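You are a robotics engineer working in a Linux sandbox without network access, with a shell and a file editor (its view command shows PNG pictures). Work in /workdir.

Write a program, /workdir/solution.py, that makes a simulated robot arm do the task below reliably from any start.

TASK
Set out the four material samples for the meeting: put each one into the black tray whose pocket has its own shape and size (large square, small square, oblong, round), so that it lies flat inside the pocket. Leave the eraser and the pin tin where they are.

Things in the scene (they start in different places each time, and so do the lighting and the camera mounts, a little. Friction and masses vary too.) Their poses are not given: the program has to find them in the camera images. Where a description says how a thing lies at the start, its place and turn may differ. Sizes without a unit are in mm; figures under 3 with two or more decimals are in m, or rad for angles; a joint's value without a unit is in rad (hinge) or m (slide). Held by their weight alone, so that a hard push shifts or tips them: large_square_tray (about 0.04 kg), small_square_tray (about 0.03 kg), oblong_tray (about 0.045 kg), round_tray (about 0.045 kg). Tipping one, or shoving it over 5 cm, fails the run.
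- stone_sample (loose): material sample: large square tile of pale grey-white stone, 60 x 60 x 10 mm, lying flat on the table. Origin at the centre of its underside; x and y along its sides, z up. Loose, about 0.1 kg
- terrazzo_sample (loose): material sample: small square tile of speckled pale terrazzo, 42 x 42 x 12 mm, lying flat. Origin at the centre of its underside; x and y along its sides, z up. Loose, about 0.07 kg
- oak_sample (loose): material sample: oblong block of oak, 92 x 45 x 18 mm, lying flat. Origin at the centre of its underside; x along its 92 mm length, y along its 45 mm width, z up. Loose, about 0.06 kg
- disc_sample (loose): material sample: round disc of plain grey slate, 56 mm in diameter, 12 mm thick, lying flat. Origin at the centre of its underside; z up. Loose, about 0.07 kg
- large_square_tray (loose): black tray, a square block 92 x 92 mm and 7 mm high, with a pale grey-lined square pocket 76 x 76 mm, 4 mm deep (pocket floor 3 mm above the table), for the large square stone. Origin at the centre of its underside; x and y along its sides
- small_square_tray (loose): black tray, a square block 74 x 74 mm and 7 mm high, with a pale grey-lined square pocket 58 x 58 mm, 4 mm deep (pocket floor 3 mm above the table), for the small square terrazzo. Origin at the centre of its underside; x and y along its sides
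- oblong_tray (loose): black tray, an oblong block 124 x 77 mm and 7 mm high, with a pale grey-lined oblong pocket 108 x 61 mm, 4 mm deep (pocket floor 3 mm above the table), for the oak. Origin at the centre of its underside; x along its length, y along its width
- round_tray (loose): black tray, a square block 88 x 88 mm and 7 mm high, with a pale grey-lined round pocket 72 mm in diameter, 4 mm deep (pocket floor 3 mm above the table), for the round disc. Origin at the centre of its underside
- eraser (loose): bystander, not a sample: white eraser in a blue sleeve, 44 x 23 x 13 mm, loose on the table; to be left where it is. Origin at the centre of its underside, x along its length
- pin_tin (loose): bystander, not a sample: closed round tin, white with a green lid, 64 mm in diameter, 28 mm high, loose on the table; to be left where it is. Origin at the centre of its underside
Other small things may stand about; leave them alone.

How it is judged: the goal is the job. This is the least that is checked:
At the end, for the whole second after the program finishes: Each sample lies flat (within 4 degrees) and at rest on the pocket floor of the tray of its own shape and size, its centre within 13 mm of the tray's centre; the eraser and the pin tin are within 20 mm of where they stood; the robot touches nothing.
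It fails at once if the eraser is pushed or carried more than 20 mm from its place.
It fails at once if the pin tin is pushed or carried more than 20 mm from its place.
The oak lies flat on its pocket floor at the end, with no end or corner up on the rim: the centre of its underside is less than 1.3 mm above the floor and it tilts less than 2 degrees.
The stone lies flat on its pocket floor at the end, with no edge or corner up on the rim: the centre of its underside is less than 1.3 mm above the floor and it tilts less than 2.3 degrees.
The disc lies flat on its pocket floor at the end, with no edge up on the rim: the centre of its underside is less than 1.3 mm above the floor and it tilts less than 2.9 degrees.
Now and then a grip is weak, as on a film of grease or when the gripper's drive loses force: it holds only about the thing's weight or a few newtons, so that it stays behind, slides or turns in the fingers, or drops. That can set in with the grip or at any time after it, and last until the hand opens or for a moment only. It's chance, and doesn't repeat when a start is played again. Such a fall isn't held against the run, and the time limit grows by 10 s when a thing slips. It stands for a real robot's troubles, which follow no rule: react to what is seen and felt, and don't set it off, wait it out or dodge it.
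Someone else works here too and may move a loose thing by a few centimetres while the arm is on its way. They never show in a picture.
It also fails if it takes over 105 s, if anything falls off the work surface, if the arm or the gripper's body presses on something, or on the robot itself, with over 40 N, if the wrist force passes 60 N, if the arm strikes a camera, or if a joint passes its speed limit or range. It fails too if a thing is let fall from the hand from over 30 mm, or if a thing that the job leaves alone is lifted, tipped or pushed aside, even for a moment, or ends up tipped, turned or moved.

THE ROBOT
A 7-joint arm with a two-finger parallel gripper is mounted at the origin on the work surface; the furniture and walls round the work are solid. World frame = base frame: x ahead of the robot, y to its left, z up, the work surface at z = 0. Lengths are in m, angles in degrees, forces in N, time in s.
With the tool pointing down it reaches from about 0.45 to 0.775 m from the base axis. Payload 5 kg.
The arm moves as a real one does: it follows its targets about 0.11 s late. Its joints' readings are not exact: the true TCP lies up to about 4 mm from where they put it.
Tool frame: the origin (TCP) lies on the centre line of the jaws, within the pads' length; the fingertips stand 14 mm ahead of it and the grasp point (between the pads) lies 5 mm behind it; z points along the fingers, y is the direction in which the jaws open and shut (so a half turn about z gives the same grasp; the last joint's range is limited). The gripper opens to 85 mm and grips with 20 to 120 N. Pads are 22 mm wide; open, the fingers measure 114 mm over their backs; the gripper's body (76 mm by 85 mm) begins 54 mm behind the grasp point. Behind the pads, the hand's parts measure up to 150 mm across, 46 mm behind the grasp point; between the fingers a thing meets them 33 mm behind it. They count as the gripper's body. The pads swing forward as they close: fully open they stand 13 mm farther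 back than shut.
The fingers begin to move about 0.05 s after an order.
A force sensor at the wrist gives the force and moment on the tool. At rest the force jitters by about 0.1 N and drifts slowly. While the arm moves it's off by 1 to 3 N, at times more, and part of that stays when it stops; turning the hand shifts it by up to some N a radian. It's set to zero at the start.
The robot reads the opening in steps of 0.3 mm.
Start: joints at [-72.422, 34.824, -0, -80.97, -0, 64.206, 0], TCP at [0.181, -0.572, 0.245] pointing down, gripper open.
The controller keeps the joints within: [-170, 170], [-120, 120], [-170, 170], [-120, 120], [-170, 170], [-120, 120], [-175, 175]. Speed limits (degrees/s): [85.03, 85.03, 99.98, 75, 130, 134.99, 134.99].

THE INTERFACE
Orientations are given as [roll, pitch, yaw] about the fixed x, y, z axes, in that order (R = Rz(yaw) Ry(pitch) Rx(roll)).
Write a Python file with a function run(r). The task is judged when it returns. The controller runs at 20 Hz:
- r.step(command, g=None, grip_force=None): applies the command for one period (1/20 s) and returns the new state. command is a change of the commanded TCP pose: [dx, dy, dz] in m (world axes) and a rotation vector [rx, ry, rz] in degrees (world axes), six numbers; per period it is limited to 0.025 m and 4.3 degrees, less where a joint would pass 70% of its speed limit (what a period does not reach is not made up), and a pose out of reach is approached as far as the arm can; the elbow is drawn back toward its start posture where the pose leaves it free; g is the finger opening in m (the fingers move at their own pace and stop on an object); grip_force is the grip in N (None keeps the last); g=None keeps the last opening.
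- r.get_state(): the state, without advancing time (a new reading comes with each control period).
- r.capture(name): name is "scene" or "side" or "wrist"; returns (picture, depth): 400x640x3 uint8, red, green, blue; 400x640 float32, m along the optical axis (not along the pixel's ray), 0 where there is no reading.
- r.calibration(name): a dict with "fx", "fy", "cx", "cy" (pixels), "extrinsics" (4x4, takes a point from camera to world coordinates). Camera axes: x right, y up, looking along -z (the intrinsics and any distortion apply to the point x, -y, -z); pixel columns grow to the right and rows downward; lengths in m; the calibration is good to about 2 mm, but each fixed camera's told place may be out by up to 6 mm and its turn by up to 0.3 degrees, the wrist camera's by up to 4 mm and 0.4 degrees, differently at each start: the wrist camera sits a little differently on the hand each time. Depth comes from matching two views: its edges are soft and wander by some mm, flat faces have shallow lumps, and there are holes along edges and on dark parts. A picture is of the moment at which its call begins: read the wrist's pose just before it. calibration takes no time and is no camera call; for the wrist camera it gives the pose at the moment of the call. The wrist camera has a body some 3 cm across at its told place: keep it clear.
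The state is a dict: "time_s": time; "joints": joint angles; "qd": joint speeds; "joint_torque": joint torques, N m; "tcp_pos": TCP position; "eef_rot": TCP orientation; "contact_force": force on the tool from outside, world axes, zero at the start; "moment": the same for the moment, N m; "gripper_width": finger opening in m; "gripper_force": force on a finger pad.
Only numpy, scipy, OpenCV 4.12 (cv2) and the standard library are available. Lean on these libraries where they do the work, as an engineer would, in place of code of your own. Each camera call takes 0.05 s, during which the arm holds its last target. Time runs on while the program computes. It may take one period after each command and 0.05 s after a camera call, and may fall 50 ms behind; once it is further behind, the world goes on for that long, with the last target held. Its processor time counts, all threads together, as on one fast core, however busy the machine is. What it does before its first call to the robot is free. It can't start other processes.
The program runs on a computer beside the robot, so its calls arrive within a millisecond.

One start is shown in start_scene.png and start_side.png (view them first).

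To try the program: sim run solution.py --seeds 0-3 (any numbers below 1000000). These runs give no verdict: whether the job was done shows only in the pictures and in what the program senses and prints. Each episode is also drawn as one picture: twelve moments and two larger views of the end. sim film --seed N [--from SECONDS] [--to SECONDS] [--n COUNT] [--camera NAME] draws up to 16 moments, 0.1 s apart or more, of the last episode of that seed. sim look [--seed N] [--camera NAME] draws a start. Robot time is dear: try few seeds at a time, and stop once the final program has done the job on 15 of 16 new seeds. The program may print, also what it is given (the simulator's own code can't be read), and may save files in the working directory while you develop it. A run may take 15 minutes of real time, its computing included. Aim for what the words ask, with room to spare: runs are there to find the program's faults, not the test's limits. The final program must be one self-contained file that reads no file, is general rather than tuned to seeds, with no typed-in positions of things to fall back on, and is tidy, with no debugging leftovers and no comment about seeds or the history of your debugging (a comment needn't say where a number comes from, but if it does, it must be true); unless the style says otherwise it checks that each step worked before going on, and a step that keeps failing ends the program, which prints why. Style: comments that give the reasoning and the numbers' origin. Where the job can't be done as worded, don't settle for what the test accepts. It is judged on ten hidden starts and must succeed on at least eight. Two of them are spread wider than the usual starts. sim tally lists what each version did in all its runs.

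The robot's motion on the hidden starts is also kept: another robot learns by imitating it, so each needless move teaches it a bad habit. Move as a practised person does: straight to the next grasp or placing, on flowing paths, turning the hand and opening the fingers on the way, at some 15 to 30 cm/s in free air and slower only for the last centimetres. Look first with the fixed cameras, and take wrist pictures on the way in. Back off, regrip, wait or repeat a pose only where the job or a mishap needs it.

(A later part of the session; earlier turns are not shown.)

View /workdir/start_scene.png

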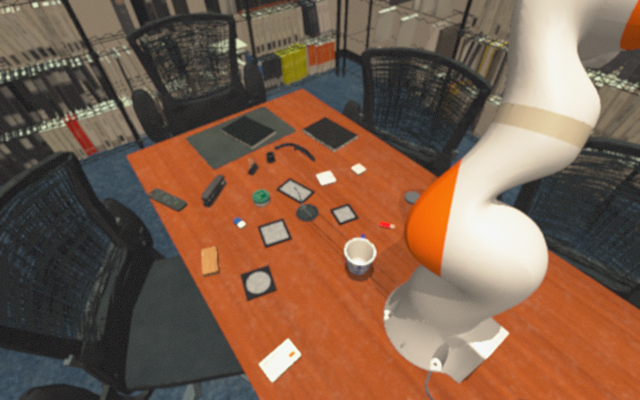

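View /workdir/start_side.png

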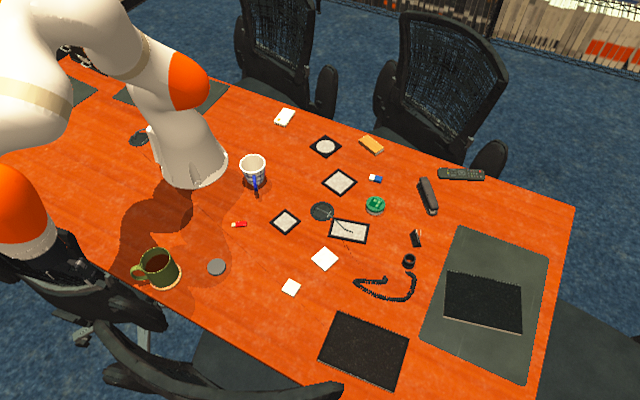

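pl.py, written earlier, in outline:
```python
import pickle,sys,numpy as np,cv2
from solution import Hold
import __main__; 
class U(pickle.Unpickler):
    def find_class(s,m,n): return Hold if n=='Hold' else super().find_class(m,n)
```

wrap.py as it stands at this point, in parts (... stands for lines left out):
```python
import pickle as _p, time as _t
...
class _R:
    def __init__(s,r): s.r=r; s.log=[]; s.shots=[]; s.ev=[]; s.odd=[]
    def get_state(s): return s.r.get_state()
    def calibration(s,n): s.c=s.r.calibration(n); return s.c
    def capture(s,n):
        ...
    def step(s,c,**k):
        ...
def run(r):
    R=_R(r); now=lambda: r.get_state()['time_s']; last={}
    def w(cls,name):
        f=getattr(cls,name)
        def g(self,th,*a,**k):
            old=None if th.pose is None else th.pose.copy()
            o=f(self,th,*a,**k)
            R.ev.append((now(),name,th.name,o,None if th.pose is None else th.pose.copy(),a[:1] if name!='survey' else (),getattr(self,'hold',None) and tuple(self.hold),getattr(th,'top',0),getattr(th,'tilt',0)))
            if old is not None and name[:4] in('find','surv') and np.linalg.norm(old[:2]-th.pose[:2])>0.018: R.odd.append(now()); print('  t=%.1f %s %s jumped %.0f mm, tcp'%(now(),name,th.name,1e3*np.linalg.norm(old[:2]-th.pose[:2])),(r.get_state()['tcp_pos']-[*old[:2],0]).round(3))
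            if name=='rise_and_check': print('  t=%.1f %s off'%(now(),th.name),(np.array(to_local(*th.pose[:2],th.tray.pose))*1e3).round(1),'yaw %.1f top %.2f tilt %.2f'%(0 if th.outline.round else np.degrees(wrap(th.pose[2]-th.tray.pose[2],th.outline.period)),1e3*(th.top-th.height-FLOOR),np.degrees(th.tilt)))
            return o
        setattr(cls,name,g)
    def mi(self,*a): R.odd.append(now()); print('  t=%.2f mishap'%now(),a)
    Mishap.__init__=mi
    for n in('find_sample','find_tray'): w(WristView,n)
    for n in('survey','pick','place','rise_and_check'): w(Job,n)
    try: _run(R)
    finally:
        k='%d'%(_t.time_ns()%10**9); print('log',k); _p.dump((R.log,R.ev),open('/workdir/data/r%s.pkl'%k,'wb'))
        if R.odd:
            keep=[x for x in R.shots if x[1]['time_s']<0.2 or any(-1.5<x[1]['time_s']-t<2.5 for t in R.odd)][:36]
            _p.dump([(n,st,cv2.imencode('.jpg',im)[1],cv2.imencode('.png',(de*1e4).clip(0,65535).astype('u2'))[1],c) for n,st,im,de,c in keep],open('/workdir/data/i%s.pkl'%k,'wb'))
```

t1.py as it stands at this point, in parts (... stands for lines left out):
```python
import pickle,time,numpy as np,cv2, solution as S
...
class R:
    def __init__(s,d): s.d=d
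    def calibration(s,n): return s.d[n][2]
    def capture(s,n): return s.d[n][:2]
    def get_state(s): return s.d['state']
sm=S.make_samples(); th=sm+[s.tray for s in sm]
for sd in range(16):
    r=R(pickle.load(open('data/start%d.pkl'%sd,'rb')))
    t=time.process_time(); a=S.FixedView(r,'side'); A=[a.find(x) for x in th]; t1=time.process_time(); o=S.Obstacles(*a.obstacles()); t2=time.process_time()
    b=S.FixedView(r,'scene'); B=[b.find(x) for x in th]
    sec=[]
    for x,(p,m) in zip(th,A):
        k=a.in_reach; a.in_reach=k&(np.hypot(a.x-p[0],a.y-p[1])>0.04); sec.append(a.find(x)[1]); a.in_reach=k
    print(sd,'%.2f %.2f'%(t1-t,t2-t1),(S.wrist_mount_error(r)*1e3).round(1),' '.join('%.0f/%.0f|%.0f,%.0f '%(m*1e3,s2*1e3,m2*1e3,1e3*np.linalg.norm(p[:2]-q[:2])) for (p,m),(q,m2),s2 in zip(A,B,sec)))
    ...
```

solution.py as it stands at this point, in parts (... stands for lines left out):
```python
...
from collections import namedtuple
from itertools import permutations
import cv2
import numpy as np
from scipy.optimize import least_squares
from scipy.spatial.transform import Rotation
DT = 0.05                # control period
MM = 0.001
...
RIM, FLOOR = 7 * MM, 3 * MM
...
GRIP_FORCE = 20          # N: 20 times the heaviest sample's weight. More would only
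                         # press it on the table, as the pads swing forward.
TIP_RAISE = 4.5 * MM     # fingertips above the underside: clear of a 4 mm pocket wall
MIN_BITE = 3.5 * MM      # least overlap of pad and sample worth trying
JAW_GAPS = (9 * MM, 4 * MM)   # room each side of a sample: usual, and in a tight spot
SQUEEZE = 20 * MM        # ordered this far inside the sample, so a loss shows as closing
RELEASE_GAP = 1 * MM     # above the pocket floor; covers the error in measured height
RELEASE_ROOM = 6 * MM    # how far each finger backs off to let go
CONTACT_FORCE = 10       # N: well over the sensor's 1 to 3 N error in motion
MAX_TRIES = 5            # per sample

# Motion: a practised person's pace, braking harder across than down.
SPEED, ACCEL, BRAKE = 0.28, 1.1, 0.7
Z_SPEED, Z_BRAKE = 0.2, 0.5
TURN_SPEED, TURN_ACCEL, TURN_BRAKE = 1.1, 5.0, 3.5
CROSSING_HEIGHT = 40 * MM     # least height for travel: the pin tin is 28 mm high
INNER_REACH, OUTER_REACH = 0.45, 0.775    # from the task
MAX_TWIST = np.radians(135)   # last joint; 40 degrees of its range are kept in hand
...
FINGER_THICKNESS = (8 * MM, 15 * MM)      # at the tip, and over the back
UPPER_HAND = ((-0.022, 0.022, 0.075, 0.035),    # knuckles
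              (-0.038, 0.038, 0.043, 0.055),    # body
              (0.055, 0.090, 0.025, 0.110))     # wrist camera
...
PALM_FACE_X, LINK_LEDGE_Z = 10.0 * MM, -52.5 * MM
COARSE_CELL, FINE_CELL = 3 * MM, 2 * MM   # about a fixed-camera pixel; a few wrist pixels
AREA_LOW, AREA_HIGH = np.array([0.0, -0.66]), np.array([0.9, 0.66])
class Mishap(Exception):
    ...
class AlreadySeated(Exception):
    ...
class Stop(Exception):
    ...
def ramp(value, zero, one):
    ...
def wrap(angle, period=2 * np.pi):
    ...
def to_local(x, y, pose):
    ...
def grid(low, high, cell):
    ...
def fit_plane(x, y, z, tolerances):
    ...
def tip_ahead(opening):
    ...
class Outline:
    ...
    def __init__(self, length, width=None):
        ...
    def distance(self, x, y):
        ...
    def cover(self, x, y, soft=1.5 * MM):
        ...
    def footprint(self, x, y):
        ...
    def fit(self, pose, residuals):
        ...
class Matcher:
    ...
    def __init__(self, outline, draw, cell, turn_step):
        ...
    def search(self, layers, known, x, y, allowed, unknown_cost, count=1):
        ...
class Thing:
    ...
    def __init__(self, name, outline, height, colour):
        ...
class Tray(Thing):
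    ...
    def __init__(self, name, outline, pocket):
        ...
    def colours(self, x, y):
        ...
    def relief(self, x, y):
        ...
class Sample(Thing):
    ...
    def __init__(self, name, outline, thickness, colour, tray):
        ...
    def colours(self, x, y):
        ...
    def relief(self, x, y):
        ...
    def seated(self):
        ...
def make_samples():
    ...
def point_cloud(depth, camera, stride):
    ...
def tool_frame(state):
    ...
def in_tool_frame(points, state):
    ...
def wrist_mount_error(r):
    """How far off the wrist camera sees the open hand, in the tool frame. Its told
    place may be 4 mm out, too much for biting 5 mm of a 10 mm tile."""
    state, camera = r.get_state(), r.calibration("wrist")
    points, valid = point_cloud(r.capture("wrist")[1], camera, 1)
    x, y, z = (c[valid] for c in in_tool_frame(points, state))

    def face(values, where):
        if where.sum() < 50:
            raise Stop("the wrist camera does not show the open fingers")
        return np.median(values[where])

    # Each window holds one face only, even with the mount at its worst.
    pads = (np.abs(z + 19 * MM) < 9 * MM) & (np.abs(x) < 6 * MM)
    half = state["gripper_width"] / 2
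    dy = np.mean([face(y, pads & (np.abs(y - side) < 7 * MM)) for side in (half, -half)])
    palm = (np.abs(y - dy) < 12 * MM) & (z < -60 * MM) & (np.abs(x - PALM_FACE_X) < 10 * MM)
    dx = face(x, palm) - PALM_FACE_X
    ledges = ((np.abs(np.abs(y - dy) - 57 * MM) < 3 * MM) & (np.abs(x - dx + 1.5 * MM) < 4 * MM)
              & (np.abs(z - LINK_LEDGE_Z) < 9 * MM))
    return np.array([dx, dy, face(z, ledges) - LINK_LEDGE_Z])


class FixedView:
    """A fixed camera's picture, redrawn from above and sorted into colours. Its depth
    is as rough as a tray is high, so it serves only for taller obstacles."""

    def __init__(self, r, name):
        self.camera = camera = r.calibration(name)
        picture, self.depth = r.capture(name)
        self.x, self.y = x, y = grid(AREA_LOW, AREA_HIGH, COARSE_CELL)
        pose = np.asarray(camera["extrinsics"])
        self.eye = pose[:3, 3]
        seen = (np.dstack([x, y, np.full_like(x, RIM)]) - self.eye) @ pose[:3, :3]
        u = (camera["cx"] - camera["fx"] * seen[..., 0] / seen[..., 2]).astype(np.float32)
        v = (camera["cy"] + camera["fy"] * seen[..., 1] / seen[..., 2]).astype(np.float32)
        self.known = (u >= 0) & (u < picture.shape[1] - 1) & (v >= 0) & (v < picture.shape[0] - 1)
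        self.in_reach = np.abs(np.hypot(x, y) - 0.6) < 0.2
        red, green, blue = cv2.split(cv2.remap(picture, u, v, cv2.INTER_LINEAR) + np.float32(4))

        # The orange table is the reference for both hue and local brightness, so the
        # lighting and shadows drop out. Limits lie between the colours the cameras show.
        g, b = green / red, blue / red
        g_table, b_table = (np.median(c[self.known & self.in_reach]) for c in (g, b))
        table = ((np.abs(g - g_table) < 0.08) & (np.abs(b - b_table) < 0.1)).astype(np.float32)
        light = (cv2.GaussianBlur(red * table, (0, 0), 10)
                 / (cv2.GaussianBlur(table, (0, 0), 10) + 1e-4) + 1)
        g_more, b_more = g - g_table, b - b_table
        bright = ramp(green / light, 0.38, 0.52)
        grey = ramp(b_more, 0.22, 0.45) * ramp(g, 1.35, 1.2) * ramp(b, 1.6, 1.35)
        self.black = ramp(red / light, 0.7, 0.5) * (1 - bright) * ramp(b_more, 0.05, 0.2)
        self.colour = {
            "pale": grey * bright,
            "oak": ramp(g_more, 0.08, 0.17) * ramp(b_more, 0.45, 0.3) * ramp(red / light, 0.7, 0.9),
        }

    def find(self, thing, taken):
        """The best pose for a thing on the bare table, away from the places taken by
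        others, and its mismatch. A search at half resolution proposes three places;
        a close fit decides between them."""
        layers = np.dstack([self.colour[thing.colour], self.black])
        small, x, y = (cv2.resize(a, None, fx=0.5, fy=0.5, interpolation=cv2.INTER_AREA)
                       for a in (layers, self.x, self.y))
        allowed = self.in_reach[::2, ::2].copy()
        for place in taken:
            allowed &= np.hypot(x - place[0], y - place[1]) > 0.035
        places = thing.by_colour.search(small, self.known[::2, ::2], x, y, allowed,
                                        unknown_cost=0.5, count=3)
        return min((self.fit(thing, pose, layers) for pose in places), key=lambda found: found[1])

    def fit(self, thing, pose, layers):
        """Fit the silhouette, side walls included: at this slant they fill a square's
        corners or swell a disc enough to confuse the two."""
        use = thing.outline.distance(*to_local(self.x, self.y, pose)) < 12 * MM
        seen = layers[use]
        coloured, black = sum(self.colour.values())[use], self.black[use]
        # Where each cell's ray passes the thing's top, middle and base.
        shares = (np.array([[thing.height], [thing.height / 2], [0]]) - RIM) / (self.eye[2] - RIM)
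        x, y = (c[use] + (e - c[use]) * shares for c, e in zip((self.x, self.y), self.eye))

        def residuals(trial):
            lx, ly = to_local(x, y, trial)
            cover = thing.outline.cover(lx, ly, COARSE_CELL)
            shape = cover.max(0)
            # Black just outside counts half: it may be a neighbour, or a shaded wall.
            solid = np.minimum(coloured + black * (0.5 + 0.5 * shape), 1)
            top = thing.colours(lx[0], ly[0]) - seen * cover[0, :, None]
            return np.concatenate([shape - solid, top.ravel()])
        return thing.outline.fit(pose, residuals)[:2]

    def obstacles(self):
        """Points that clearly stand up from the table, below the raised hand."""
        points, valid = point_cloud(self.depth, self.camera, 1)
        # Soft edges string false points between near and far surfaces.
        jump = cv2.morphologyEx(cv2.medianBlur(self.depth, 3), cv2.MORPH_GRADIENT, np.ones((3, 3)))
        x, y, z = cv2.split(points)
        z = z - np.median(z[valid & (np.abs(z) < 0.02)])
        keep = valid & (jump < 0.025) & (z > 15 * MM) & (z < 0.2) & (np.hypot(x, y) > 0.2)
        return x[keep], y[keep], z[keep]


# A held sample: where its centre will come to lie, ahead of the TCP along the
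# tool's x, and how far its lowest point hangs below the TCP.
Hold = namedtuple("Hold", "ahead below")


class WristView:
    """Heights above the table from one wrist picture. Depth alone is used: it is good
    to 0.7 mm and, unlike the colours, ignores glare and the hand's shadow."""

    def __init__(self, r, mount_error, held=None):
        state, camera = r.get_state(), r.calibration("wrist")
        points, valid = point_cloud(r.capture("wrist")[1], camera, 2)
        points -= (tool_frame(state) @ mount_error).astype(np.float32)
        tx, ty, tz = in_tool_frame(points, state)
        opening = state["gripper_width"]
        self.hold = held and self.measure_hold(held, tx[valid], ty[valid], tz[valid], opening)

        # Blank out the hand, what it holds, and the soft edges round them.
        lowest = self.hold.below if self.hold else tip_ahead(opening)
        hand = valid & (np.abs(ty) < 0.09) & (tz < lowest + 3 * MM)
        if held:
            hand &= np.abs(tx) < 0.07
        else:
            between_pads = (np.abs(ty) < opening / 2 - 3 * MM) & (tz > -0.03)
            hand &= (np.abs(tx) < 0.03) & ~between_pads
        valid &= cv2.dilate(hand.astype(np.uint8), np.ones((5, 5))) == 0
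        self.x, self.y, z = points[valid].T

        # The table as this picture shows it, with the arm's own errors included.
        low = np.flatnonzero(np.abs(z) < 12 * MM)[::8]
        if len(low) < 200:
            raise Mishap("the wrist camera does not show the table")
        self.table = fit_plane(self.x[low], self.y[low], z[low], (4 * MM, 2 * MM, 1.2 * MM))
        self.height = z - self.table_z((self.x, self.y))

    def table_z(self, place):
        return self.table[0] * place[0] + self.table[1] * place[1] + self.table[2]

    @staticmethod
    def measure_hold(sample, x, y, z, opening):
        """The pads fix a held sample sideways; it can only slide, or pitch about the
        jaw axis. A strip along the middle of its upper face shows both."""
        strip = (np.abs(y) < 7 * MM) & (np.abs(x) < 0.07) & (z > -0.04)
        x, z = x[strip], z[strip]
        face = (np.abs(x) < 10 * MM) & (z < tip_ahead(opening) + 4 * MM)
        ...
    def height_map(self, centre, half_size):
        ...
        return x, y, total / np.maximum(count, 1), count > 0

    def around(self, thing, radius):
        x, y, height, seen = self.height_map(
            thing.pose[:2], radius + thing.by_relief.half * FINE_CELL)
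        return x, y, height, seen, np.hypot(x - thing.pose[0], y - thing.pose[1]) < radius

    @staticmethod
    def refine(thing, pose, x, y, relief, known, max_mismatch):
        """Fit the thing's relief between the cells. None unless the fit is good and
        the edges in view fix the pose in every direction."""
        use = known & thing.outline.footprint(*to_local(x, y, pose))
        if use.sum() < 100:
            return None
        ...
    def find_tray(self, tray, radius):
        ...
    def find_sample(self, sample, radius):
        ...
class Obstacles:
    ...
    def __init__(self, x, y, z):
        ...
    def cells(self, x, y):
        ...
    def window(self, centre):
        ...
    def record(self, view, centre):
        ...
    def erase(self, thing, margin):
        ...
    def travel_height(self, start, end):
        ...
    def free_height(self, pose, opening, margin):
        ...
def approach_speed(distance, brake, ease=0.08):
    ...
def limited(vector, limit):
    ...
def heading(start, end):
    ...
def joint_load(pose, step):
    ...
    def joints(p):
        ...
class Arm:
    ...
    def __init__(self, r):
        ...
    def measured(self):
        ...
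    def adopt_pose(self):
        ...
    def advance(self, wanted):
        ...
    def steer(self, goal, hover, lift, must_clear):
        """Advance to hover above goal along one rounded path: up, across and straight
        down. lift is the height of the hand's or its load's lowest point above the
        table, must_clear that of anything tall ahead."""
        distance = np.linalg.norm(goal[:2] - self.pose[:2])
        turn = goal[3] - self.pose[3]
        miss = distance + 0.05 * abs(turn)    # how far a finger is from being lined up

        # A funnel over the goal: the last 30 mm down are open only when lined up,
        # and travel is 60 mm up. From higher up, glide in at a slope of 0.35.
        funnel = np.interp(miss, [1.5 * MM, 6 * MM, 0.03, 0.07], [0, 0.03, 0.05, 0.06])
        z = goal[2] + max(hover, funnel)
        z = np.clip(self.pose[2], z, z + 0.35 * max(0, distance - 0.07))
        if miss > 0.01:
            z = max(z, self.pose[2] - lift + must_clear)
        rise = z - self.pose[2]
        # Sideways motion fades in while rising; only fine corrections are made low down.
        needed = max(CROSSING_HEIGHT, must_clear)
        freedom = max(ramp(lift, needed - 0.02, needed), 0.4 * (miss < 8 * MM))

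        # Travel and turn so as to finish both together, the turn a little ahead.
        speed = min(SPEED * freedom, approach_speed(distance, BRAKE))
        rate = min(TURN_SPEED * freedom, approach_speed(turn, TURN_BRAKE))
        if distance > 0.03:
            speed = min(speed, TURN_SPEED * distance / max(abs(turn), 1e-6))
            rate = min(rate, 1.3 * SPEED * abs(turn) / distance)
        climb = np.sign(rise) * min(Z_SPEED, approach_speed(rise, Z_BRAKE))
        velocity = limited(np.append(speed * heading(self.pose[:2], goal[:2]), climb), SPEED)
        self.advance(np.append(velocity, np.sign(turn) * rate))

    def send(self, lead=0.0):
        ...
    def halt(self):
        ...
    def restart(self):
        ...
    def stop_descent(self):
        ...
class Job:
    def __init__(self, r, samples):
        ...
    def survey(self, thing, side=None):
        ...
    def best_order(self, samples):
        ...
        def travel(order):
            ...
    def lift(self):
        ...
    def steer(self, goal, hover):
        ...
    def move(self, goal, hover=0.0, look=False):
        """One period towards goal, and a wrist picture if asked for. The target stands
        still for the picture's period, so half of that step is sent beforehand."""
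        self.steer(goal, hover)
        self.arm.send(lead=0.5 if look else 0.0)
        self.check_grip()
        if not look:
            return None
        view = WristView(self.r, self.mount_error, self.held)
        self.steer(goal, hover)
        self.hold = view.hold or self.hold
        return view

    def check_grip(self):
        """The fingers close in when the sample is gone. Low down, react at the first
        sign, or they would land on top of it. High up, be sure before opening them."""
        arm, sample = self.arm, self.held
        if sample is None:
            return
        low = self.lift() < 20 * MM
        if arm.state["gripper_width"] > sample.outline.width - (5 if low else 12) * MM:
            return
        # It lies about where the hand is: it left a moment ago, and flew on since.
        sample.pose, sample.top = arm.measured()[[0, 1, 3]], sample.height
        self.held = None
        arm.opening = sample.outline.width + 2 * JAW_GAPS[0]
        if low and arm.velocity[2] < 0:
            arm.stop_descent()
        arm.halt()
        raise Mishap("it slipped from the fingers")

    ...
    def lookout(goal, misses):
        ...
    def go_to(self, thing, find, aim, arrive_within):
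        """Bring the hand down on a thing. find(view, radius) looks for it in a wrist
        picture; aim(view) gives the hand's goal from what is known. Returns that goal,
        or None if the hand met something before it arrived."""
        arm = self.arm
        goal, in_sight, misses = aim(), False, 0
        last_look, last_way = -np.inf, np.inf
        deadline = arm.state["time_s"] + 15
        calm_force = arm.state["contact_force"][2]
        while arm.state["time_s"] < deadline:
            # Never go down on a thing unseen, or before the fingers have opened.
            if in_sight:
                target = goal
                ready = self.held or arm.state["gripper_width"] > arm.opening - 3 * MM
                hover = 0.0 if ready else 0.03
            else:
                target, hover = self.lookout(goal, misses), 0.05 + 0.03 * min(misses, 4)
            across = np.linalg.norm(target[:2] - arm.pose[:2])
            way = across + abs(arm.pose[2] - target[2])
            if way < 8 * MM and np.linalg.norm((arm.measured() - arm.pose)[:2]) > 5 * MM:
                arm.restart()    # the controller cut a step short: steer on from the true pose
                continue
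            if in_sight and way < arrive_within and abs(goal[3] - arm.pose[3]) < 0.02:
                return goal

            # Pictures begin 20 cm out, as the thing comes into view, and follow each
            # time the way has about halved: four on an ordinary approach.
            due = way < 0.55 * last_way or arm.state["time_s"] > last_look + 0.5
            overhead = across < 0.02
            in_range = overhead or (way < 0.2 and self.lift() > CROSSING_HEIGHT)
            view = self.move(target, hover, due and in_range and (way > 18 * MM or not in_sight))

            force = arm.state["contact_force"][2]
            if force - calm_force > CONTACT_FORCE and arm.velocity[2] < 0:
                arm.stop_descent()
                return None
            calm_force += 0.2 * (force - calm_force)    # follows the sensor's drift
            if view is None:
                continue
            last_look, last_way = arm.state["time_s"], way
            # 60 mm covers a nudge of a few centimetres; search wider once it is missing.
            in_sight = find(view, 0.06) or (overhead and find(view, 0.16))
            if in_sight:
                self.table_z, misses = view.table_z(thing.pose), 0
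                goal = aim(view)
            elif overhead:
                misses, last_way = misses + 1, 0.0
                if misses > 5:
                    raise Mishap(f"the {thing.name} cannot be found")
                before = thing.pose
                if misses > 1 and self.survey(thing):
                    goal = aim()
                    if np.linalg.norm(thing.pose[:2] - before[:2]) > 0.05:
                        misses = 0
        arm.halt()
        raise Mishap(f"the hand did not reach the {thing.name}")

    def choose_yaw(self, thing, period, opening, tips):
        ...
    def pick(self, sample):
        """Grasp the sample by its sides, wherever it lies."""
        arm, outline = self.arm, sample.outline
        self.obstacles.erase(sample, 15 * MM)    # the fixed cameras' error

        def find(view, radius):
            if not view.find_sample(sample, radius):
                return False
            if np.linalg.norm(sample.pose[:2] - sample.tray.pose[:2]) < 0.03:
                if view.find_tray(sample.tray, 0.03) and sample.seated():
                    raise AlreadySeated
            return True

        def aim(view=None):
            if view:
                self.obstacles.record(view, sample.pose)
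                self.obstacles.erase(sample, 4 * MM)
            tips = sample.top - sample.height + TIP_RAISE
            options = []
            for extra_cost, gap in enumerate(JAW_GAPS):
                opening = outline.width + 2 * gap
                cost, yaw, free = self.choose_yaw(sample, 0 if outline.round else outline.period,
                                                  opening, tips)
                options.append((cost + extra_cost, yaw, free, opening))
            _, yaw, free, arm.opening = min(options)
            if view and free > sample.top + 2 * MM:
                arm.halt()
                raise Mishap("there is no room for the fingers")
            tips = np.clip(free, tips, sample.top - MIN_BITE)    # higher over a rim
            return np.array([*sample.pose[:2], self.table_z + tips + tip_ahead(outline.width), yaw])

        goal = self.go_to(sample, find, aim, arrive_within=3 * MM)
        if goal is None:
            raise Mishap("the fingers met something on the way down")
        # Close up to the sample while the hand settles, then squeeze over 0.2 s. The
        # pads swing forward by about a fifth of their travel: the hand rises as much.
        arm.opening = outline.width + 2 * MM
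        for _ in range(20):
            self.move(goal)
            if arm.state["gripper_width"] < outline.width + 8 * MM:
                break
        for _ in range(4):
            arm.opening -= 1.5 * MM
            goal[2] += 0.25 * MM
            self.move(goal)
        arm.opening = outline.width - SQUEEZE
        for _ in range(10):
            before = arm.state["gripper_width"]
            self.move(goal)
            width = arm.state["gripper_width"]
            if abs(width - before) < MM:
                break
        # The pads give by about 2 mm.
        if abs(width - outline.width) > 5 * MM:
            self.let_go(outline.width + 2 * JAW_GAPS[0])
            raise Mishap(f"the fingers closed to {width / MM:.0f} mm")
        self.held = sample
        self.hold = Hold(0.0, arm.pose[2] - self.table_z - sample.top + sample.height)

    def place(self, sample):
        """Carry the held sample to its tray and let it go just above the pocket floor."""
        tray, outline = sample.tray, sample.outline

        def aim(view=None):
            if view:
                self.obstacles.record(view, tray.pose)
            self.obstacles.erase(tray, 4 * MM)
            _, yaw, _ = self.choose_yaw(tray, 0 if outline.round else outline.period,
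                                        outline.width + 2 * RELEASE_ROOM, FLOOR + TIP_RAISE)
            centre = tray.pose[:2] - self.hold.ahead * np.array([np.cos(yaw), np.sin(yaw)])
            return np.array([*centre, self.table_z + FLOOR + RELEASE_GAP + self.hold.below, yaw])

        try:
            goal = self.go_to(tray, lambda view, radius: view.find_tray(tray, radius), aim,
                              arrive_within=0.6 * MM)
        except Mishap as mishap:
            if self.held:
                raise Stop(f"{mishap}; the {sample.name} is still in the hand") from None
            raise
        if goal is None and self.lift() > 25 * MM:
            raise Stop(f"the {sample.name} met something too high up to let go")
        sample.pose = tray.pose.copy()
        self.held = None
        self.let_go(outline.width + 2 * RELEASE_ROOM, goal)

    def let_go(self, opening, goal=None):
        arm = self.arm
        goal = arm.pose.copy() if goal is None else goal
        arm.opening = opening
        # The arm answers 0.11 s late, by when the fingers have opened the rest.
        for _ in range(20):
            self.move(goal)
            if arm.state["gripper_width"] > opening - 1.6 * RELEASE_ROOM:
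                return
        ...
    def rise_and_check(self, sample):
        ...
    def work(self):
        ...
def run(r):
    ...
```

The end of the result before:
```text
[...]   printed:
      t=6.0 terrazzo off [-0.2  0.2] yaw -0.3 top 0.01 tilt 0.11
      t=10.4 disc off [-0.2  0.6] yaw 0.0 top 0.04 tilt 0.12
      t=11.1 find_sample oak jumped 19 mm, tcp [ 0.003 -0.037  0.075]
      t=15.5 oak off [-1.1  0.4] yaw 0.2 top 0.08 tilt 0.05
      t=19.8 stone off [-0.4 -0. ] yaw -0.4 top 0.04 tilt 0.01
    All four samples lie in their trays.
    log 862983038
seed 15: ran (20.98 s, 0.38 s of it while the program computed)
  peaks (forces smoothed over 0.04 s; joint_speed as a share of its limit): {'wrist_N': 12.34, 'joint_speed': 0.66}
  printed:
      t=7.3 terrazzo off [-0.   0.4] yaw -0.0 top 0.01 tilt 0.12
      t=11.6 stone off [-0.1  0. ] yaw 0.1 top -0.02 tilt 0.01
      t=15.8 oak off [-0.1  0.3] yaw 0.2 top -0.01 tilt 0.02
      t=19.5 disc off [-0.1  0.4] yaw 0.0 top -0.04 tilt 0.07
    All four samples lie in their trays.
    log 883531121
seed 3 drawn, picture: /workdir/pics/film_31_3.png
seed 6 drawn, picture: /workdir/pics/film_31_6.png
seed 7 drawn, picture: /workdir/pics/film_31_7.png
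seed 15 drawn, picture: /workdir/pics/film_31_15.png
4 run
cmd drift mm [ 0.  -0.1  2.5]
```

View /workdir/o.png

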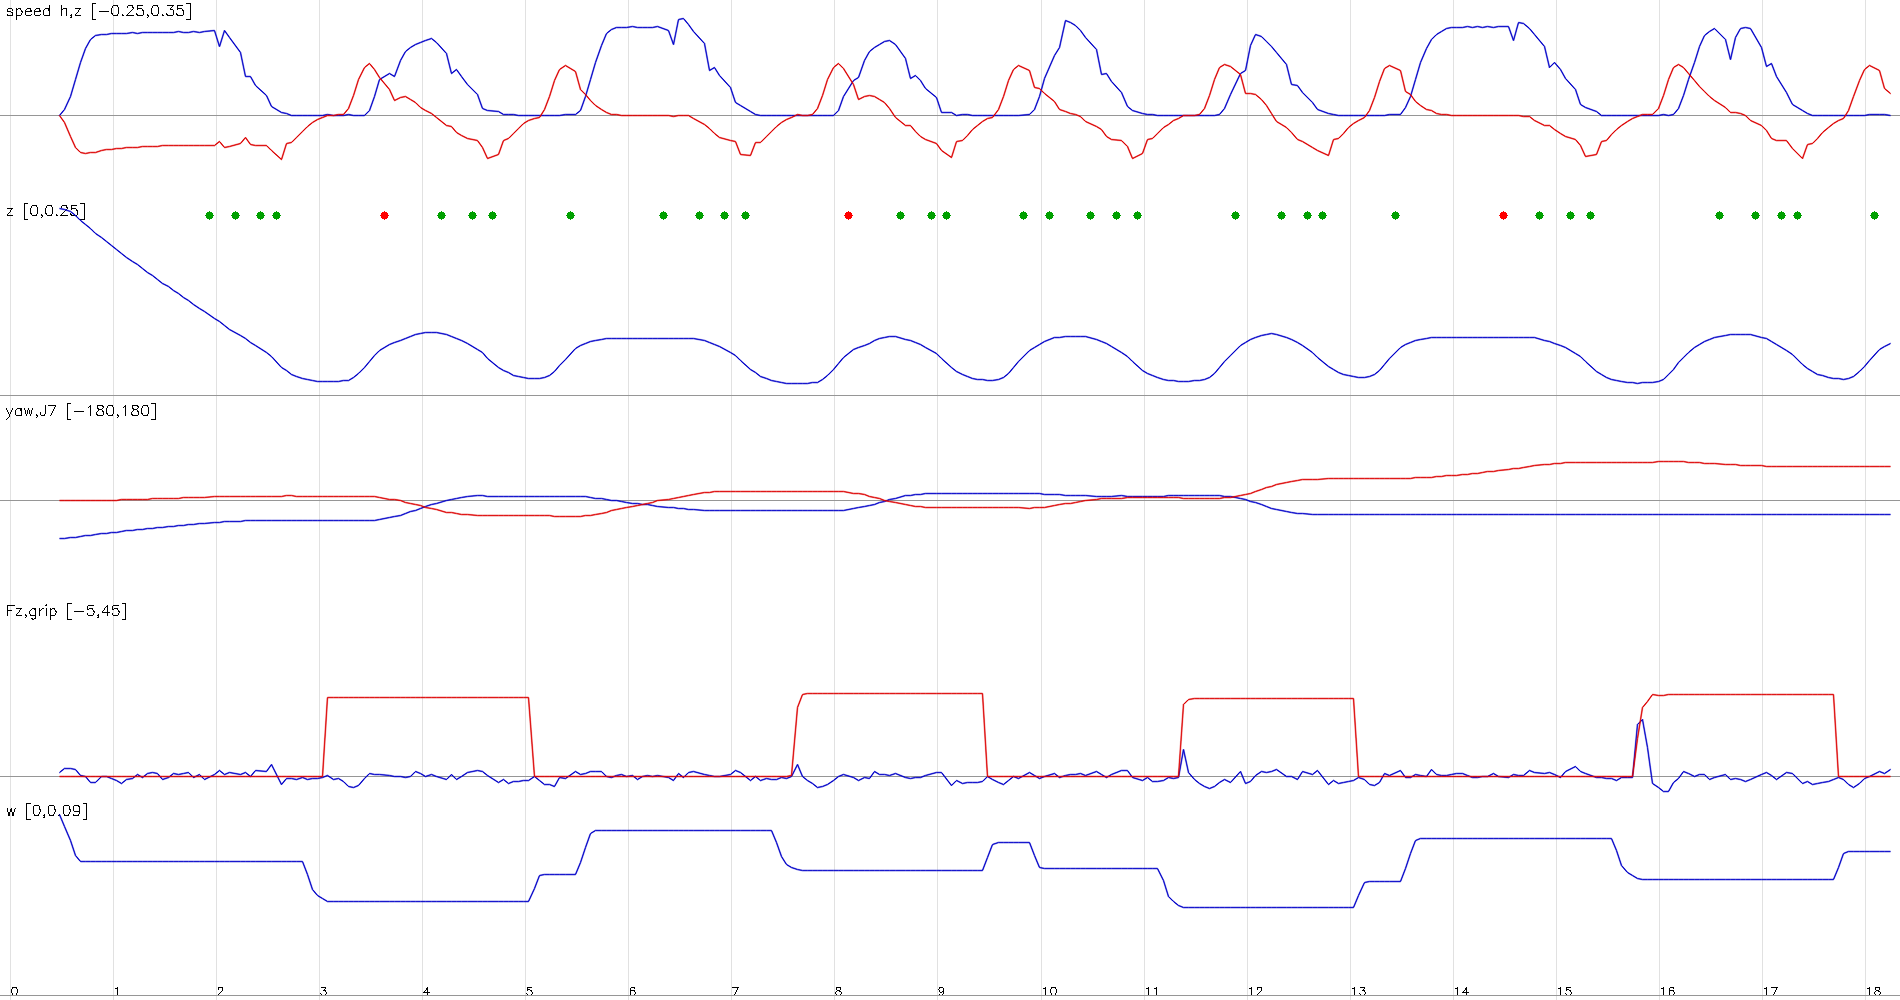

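```bash
cd /workdir; cat > fault.py <<'E'

# test only: drop each sample once, at a different phase; shift the believed tray places
import random as _rnd
_place=Job.place; _step=_R.step; _F={'job':None,'n':0,'done':set(),'modes':_rnd.sample(MODES,4)}
def place(self,s):
    if s.name not in _F['done']:
        _F['done'].add(s.name); _F.update(job=self,mode=_F['modes'].pop(),s=s,d0=np.linalg.norm(s.pose[:2]-s.tray.pose[:2]))
        a=_rnd.uniform(0,6.28); s.tray.pose[:2]+=SHIFT*np.array([np.cos(a),np.sin(a)])
    return _place(self,s)
Job.place=place
def step(self,c,**k):
    j=_F['job']
    if j and j.held:
        s=_F['s']; d=np.linalg.norm(j.arm.measured()[:2]-s.tray.pose[:2]); m=_F['mode']; lift=j.lift()+j.arm.measured()[2]-j.arm.pose[2]
        if {'stay':True,'rise':lift>0.012,'mid':d<_F['d0']/2,'near':d<0.07,'edge':d<0.025,'low':d<0.005 and lift<0.022,'none':False}[m]:
            print('  t=%.2f FORCED'%j.arm.state['time_s'],m,s.name,'lift %.3f'%lift); _F.update(job=None,n=3 if m!='stay' else 5,w=j.arm.state['gripper_width'])
    if _F['n']:
        _F['n']-=1; k['g']=_F['w']+0.004; st=dict(_step(self,c,**k)); return st
    return _step(self,c,**k)
_R.step=step
E
mkf(){ { cat solution.py wrap.py; echo "MODES=$1; SHIFT=$2"; cat fault.py; } > faults.py; }
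mkf "['stay','mid','near','edge']" 0.0; sim run faults.py --seeds 8-10
```

```text
seed 8: ran (30.32 s, 0.68 s of it while the program computed)
  peaks (forces smoothed over 0.04 s; joint_speed as a share of its limit): {'wrist_N': 11.3, 'joint_speed': 0.65}; upsets: ['stone_sample was moved 16 mm at 1.5 s']
  printed:
      t=1.7 find_sample stone jumped 20 mm, tcp [-0.052 -0.061  0.125]
      t=4.06 FORCED edge stone lift 0.055
      t=4.46 mishap ('it slipped from the fingers',)
    stone: it slipped from the fingers
      t=7.5 stone off [-0.4 -0.4] yaw 1.9 top -0.03 tilt 0.03
      t=10.56 FORCED mid terrazzo lift 0.064
      t=11.21 mishap ('it slipped from the fingers',)
    terrazzo: it slipped from the fingers
      t=11.6 find_sample terrazzo jumped 70 mm, tcp [-0.005 -0.006  0.071]
      t=14.9 terrazzo off [-0.4  0.7] yaw 1.4 top -0.04 tilt 0.14
      t=18.91 FORCED near oak lift 0.065
      t=19.46 mishap ('it slipped from the fingers',)
    oak: it slipped from the fingers
      t=22.5 oak off [0.4 0.3] yaw 0.3 top -0.03 tilt 0.02
      t=24.25 FORCED stay disc lift -0.000
      t=24.95 mishap ('it slipped from the fingers',)
    disc: it slipped from the fingers
      t=25.1 find_sample disc jumped 19 mm, tcp [-0.037  0.029  0.072]
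      t=28.7 disc off [-0.5  0.1] yaw 0.0 top -0.01 tilt 0.07
    All four samples lie in their trays.
    log 226227194
seed 9: ran (31.32 s, 0.47 s of it while the program computed)
  peaks (forces smoothed over 0.04 s; joint_speed as a share of its limit): {'wrist_N': 9.94, 'joint_speed': 0.65}; upsets: ['stone_sample was moved 22 mm at 2.3 s']
  printed:
      t=4.15 FORCED stay oak lift -0.000
      t=4.85 mishap ('it slipped from the fingers',)
    oak: it slipped from the fingers
      t=9.0 oak off [ 0.2 -0. ] yaw 0.1 top 0.09 tilt 0.13
      t=11.40 FORCED near terrazzo lift 0.052
      t=11.90 mishap ('it slipped from the fingers',)
    terrazzo: it slipped from the fingers
      t=12.0 find_sample terrazzo jumped 23 mm, tcp [0.003 0.001 0.054]
      t=15.2 terrazzo off [-1.7 -0.1] yaw 1.9 top 0.05 tilt 0.05
      t=18.90 FORCED edge disc lift 0.055
      t=19.30 mishap ('it slipped from the fingers',)
    disc: it slipped from the fingers
      t=23.2 disc off [0.2 0.4] yaw 0.0 top 0.08 tilt 0.12
      t=23.4 find_sample stone jumped 23 mm, tcp [-0.058 -0.103  0.064]
      t=26.15 FORCED mid stone lift 0.064
      t=26.65 mishap ('it slipped from the fingers',)
    stone: it slipped from the fingers
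      t=26.8 find_sample stone jumped 45 mm, tcp [-0.007 -0.021  0.072]
      t=29.7 stone off [ 0. -0.] yaw 0.1 top 0.07 tilt 0.10
    All four samples lie in their trays.
    log 933219204
seed 10: ran (27.48 s, 0.43 s of it while the program computed)
  peaks (forces smoothed over 0.04 s; joint_speed as a share of its limit): {'wrist_N': 14.07, 'joint_speed': 0.56}
  printed:
      t=5.47 FORCED mid terrazzo lift 0.064
      t=6.12 mishap ('it slipped from the fingers',)
    terrazzo: it slipped from the fingers
      t=6.2 find_sample terrazzo jumped 64 mm, tcp [-0.002 -0.048  0.081]
      t=9.6 terrazzo off [0.3 0.8] yaw -0.1 top -0.02 tilt 0.21
      t=11.97 FORCED stay stone lift -0.000
      t=12.68 mishap ('it slipped from the fingers',)
    stone: it slipped from the fingers
      t=12.8 find_sample stone jumped 19 mm, tcp [-0.023  0.041  0.072]
      t=16.7 stone off [-0.5  0.1] yaw 0.0 top -0.04 tilt 0.10
      t=19.98 FORCED near oak lift 0.064
      t=20.52 mishap ('it slipped from the fingers',)
    oak: it slipped from the fingers
      t=25.32 FORCED edge disc lift 0.057
      t=25.73 mishap ('it slipped from the fingers',)
    disc: it slipped from the fingers
    All four samples lie in their trays.
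    log 383453786
seed 8 drawn, picture: /workdir/pics/film_34_8.png
seed 9 drawn, picture: /workdir/pics/film_34_9.png
seed 10 drawn, picture: /workdir/pics/film_34_10.png
3 run
```

```bash
cd /workdir; mkf(){ { cat solution.py wrap.py; echo "MODES=$1; SHIFT=$2"; cat fault.py; } > faults.py; }
mkf "['low','rise','none','none']" 0.038; sim run faults.py --seeds 11-13; python3 pl.py 226227194
```

View /workdir/o.png

View /workdir/pics/film_34_10.png

```text
seed 11: ran (25.24 s, 0.49 s of it while the program computed)
  peaks (forces smoothed over 0.04 s; joint_speed as a share of its limit): {'wrist_N': 28.17, 'joint_speed': 0.66}
  printed:
      t=5.8 find_tray large square tray jumped 39 mm, tcp [-0.036 -0.095  0.104]
      t=6.57 FORCED low stone lift 0.021
      t=7.3 stone off [-0.6  0.3] yaw -0.9 top 0.00 tilt 0.08
      t=11.2 find_tray small square tray jumped 40 mm, tcp [-0.052  0.119  0.083]
      t=12.8 terrazzo off [0.5 0.2] yaw -0.2 top -0.01 tilt 0.12
      t=15.5 find_tray round tray jumped 36 mm, tcp [-0.014 -0.037  0.078]
      t=16.8 disc off [-0.1  0.7] yaw 0.0 top 0.00 tilt 0.09
      t=18.92 FORCED rise oak lift 0.018
      t=19.57 mishap ('it slipped from the fingers',)
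    oak: it slipped from the fingers
      t=19.7 find_sample oak jumped 56 mm, tcp [0.012 0.052 0.079]
      t=22.2 find_tray oblong tray jumped 37 mm, tcp [-0.029 -0.123  0.082]
      t=23.7 oak off [0.1 0.4] yaw 0.3 top 0.02 tilt 0.04
    All four samples lie in their trays.
    log 587365786
seed 12: ran (26.63 s, 0.53 s of it while the program computed)
  peaks (forces smoothed over 0.04 s; joint_speed as a share of its limit): {'wrist_N': 24.6, 'joint_speed': 0.65}
  printed:
      t=4.87 FORCED rise terrazzo lift 0.018
      t=5.52 mishap ('it slipped from the fingers',)
    terrazzo: it slipped from the fingers
      t=6.0 find_sample terrazzo jumped 53 mm, tcp [ 0.003 -0.01   0.069]
      t=8.9 find_tray small square tray jumped 37 mm, tcp [-0.014  0.126  0.083]
      t=10.3 terrazzo off [-0.   0.5] yaw 0.6 top -0.05 tilt 0.08
      t=13.8 find_tray oblong tray jumped 42 mm, tcp [ 0.045 -0.128  0.083]
      t=15.3 oak off [-0.5  0.4] yaw 0.1 top -0.09 tilt 0.02
      t=17.6 find_tray round tray jumped 36 mm, tcp [-0.113  0.065  0.077]
      t=18.47 FORCED low disc lift 0.020
      t=19.2 disc off [-0.1  0.1] yaw 0.0 top -0.02 tilt 0.12
      t=23.7 find_tray large square tray jumped 40 mm, tcp [0.02  0.03  0.076]
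      t=25.0 stone off [-0.7  0.4] yaw -0.2 top -0.05 tilt 0.03
    All four samples lie in their trays.
    log 38268796
seed 13: ran (26.27 s, 0.47 s of it while the program computed)
  peaks (forces smoothed over 0.04 s; joint_speed as a share of its limit): {'wrist_N': 10.89, 'joint_speed': 0.61}; upsets: ['stone_sample was moved 32 mm at 5.0 s']
  printed:
      t=5.0 find_tray small square tray jumped 38 mm, tcp [-0.027 -0.124  0.083]
      t=6.4 terrazzo off [-0.2  0.2] yaw 0.4 top -0.03 tilt 0.19
      t=7.4 find_sample stone jumped 36 mm, tcp [ 0.025 -0.031  0.074]
      t=9.6 find_tray large square tray jumped 43 mm, tcp [-0.067  0.109  0.079]
      t=10.69 FORCED low stone lift 0.018
      t=11.3 stone off [-5.2  0.2] yaw 0.7 top 0.01 tilt 0.04
      t=16.6 find_tray round tray jumped 36 mm, tcp [-0.005  0.135  0.081]
      t=18.0 disc off [-0.6 -0.5] yaw 0.0 top 0.00 tilt 0.07
      t=20.29 FORCED rise oak lift 0.018
      t=20.4 find_tray oblong tray jumped 41 mm, tcp [0.098 0.108 0.06 ]
      t=20.99 mishap ('it slipped from the fingers',)
    oak: it slipped from the fingers
      t=21.1 find_sample oak jumped 65 mm, tcp [-0.031 -0.047  0.086]
      t=24.7 oak off [-0.1  0.2] yaw -0.0 top 0.03 tilt 0.03
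    All four samples lie in their trays.
    log 319894450
seed 11 drawn, picture: /workdir/pics/film_37_11.png
seed 12 drawn, picture: /workdir/pics/film_37_12.png
seed 13 drawn, picture: /workdir/pics/film_37_13.png
3 run
cmd drift mm [ 0.1 -0.1  2.6]
```

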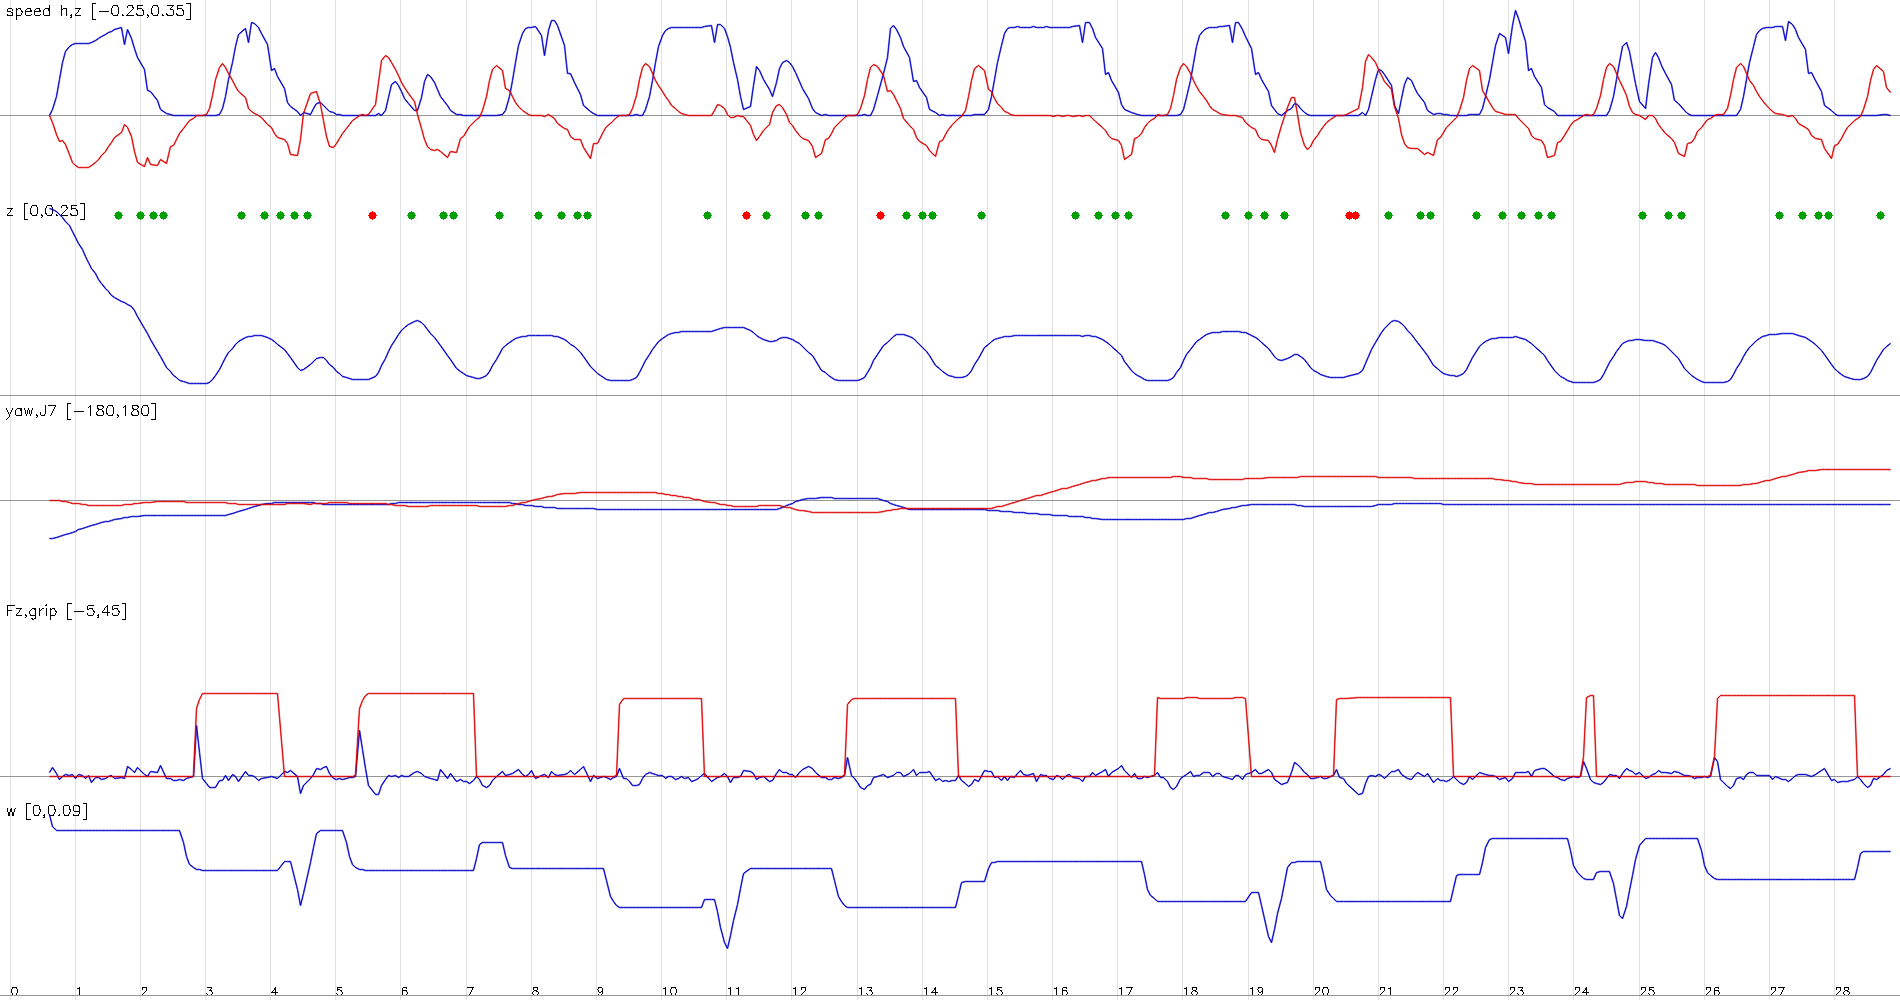

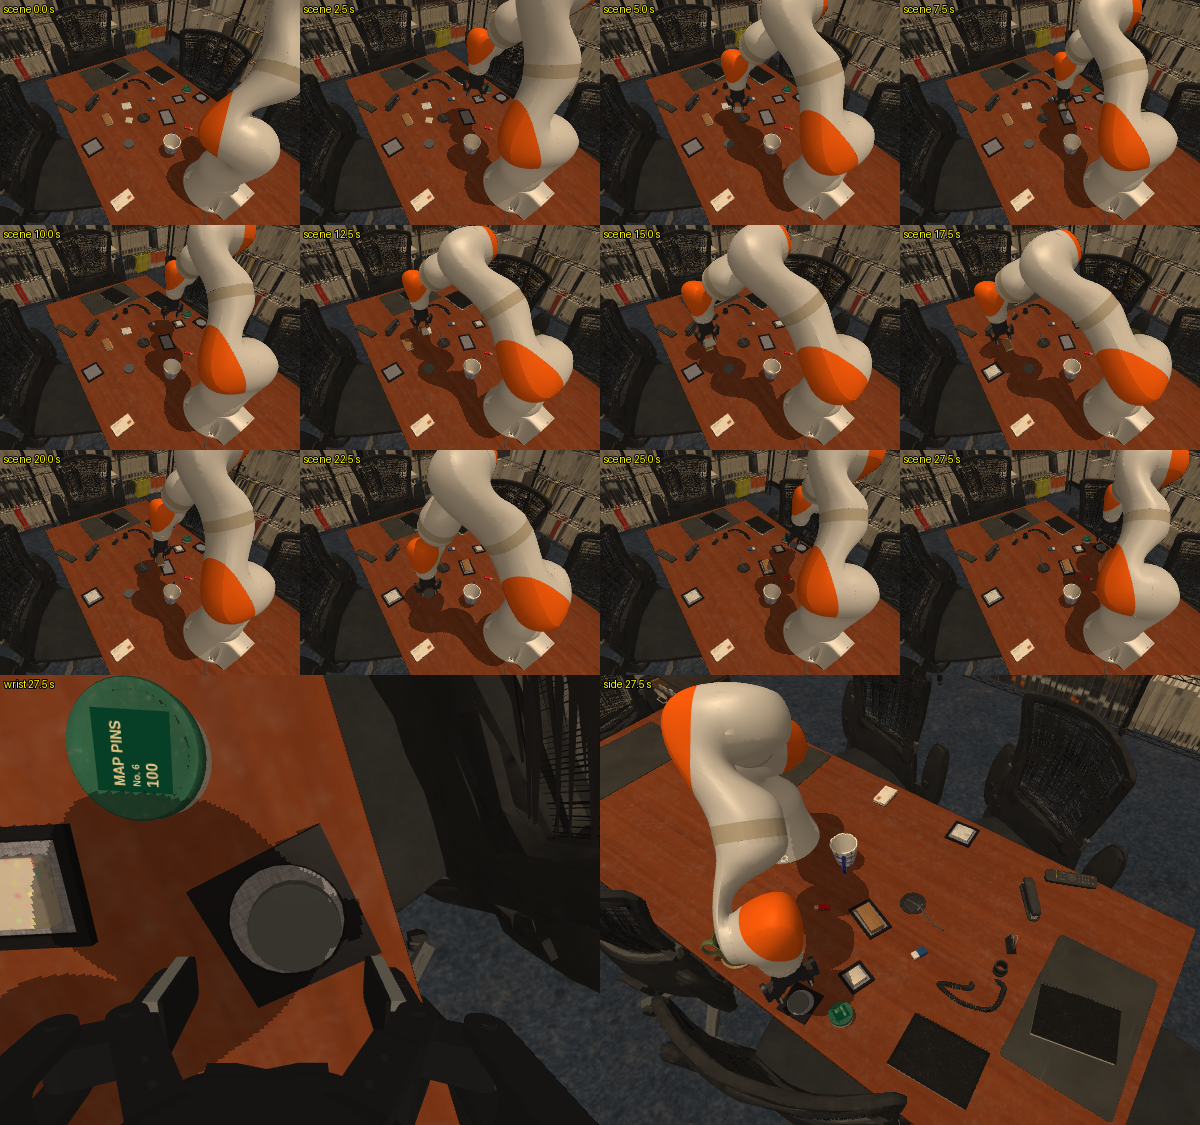

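```bash
cd /workdir; cat > e1.py <<'E'
exec(open('ed.py').read())
rep('''        if miss > 0.01:
            z = max(z, self.pose[2] - lift + must_clear)
''','''        if miss < 12 * MM:    # nearly lined up: the goal itself was checked for room
            must_clear = 0.0
        if must_clear:
            z = max(z, self.pose[2] - lift + must_clear)
''')
rep('''            in_range = overhead or (way < 0.2 and self.lift() > CROSSING_HEIGHT)
            view = self.move(target, hover, due and in_range and (way > 18 * MM or not in_sight))
''','''            if in_sight:
                useful = way > 18 * MM    # any later, the arm could not act on it
            else:
                useful = self.lift() > CROSSING_HEIGHT and (overhead or way < 0.2)
            view = self.move(target, hover, look=due and useful)
''')
rep('''        self.hold = view.hold or self.hold
        return view
''','''        if view.hold:
            self.hold = view.hold
        elif self.held and self.arm.state["gripper_force"] < 1:
            self.give_up_grip()    # neither seen nor felt, though the fingers stayed put
        return view
''')
between('        arm, sample = self.arm, self.held\n','    @staticmethod\n    def lookout','''        if self.held:
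            closed_in = self.held.outline.width - self.arm.state["gripper_width"]
            if closed_in > (5 * MM if self.lift() < LOW_DOWN else 12 * MM):
                self.give_up_grip()

    def give_up_grip(self):
        arm, sample = self.arm, self.held
        low = self.lift() < LOW_DOWN
        # It lies about where the hand is: it left a moment ago, and flew on since.
        sample.pose, sample.top = arm.measured()[[0, 1, 3]], sample.height
        self.held = None
        arm.opening = sample.outline.width + 2 * JAW_GAPS[0]
        if low and arm.velocity[2] < 0:
            arm.stop_descent()
        arm.halt()
        raise Mishap("it slipped from the fingers")

''')
rep('CONTACT_FORCE =','LOW_DOWN = 20 * MM       # low enough to let go of a sample: the task allows 30 mm\nCONTACT_FORCE =')
rep('self.lift() > 25 * MM','self.lift() > LOW_DOWN')
rep('''            if view and free > sample.top + 2 * MM:
''','''            # Only a picture from right above can rule the grasp out.
            overhead = view and np.linalg.norm(sample.pose[:2] - arm.pose[:2]) < 0.02
            if overhead and free > sample.top + 2 * MM:
''')
rep('erase(sample, 15 * MM)','erase(sample, 20 * MM)')
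rep('self.in_reach = np.abs(np.hypot(x, y) - 0.6) < 0.2','''radius = np.hypot(x, y)
        self.in_reach = (radius > INNER_REACH - 0.07) & (radius < OUTER_REACH + 0.05)''')
open('solution.py','w').write(s)
s=open('wrap.py').read()
rep("    try: _run(R)","""    gt=Job.go_to
    def go_to(self,th,find,aim,**k):
        L=[]
        def a(v=None):
            g=aim(v)
            if L and (abs(g[3]-L[-1][3])>0.25 or abs(g[2]-L[-1][2])>0.002 or self.arm.opening!=L[-1][4]): print('  t=%.1f %s re-aim dyaw %.0f dz %.1f open %.0f'%(now(),th.name,np.degrees(g[3]-L[-1][3]),1e3*(g[2]-L[-1][2]),1e3*self.arm.opening))
            L.append([*g,self.arm.opening]); return g
        return gt(self,th,find,a,**k)
    Job.go_to=go_to
    lo=Job.lookout
    def look(g,m):
        if m and last.get('m')!=m: print('  t=%.1f lookout'%now(),m); R.odd.append(now())
        last['m']=m; return lo(g,m)
    Job.lookout=staticmethod(look)
    try: _run(R)""")
open('wrap.py','w').write(s)
E
python3 e1.py; cat > t4.py <<'E'
exec(open('t1.py').read().split('sm=S')[0])
def run(d):
    r=R(d); j=S.Job(r,S.make_samples()); return np.array([t.pose[:2] for t in j.things])
for sd in range(16):
    d=pickle.load(open('data/start%d.pkl'%sd,'rb')); ref=run(d); out=[]
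    for g in ([.55]*3,[1.25]*3,[1.4]*3,[1.1,1,.8],[.85,1,1.15]):
        e=dict(d)
        for n in('side','scene'): e[n]=((d[n][0]*np.array(g)).clip(0,255).astype('u1'),*d[n][1:])
        try: out.append('%.0f'%(1e3*np.linalg.norm(run(e)-ref,axis=1).max()))
        except S.Stop as x: out.append(str(x)[30:])
    print(sd,out)
E
python3 t4.py
python3 - <<'E'
import sys; sys.path.insert(0,'/workdir')
from pl import *
for k in ('183134687','264862634','862983038','883531121'):
    log,ev=load(k); t=np.array([s['time_s'] for s,_,_ in log]); P=np.array([s['tcp_pos'] for s,_,_ in log]); o=[]
    for e in ev:
        if e[1] in('pick','place'):
            i=np.searchsorted(t,e[0]-1e-6); a=i+np.argmax(P[i:,2]>P[i,2]+0.03); b=i-np.argmax(P[i::-1,2]>P[i,2]+0.026)
            o.append('%.0f/%.0f'%(1e3*np.linalg.norm((P[b]-P[i])[:2]),1e3*np.linalg.norm((P[a]-P[i])[:2])))
    print('sideways offset at tin height in/out',o)
E
```

```text
0 ['0', '3', '7', '6', '7']
1 ['0', '4', '2', '0', '4']
2 ['0', '0', '1', '0', '0']
3 ['0', '5', '6', '0', '5']
4 ['0', '14', '15', '15', '1']
5 ['0', '1', '3', '0', '0']
6 ['0', '0', '0', '0', '9']
7 ['0', '1', '1', '14', '1']
8 ['0', '6', '5', '5', '3']
9 ['0', '1', '4', '6', '1']
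10 ['0', '10', '4', '309', '0']
11 ['0', '1', '1', '0', '0']
12 ['0', '1', '2', '0', '405']
13 ['0', '1', '1', '0', '861']
14 ['0', '0', '0', '0', '0']
15 ['0', '1', '2', '0', '1']
sideways offset at tin height in/out ['1/4', '1/0', '2/4', '1/0', '1/4', '1/0', '2/4', '2/0']
sideways offset at tin height in/out ['1/4', '2/0', '1/4', '2/0', '1/4', '1/0', '1/4', '2/0']
sideways offset at tin height in/out ['1/4', '1/0', '1/4', '2/0', '2/4', '1/0', '1/4', '1/0']
sideways offset at tin height in/out ['1/0', '1/0', '3/4', '1/0', '1/4', '3/0', '1/4', '2/0']
```

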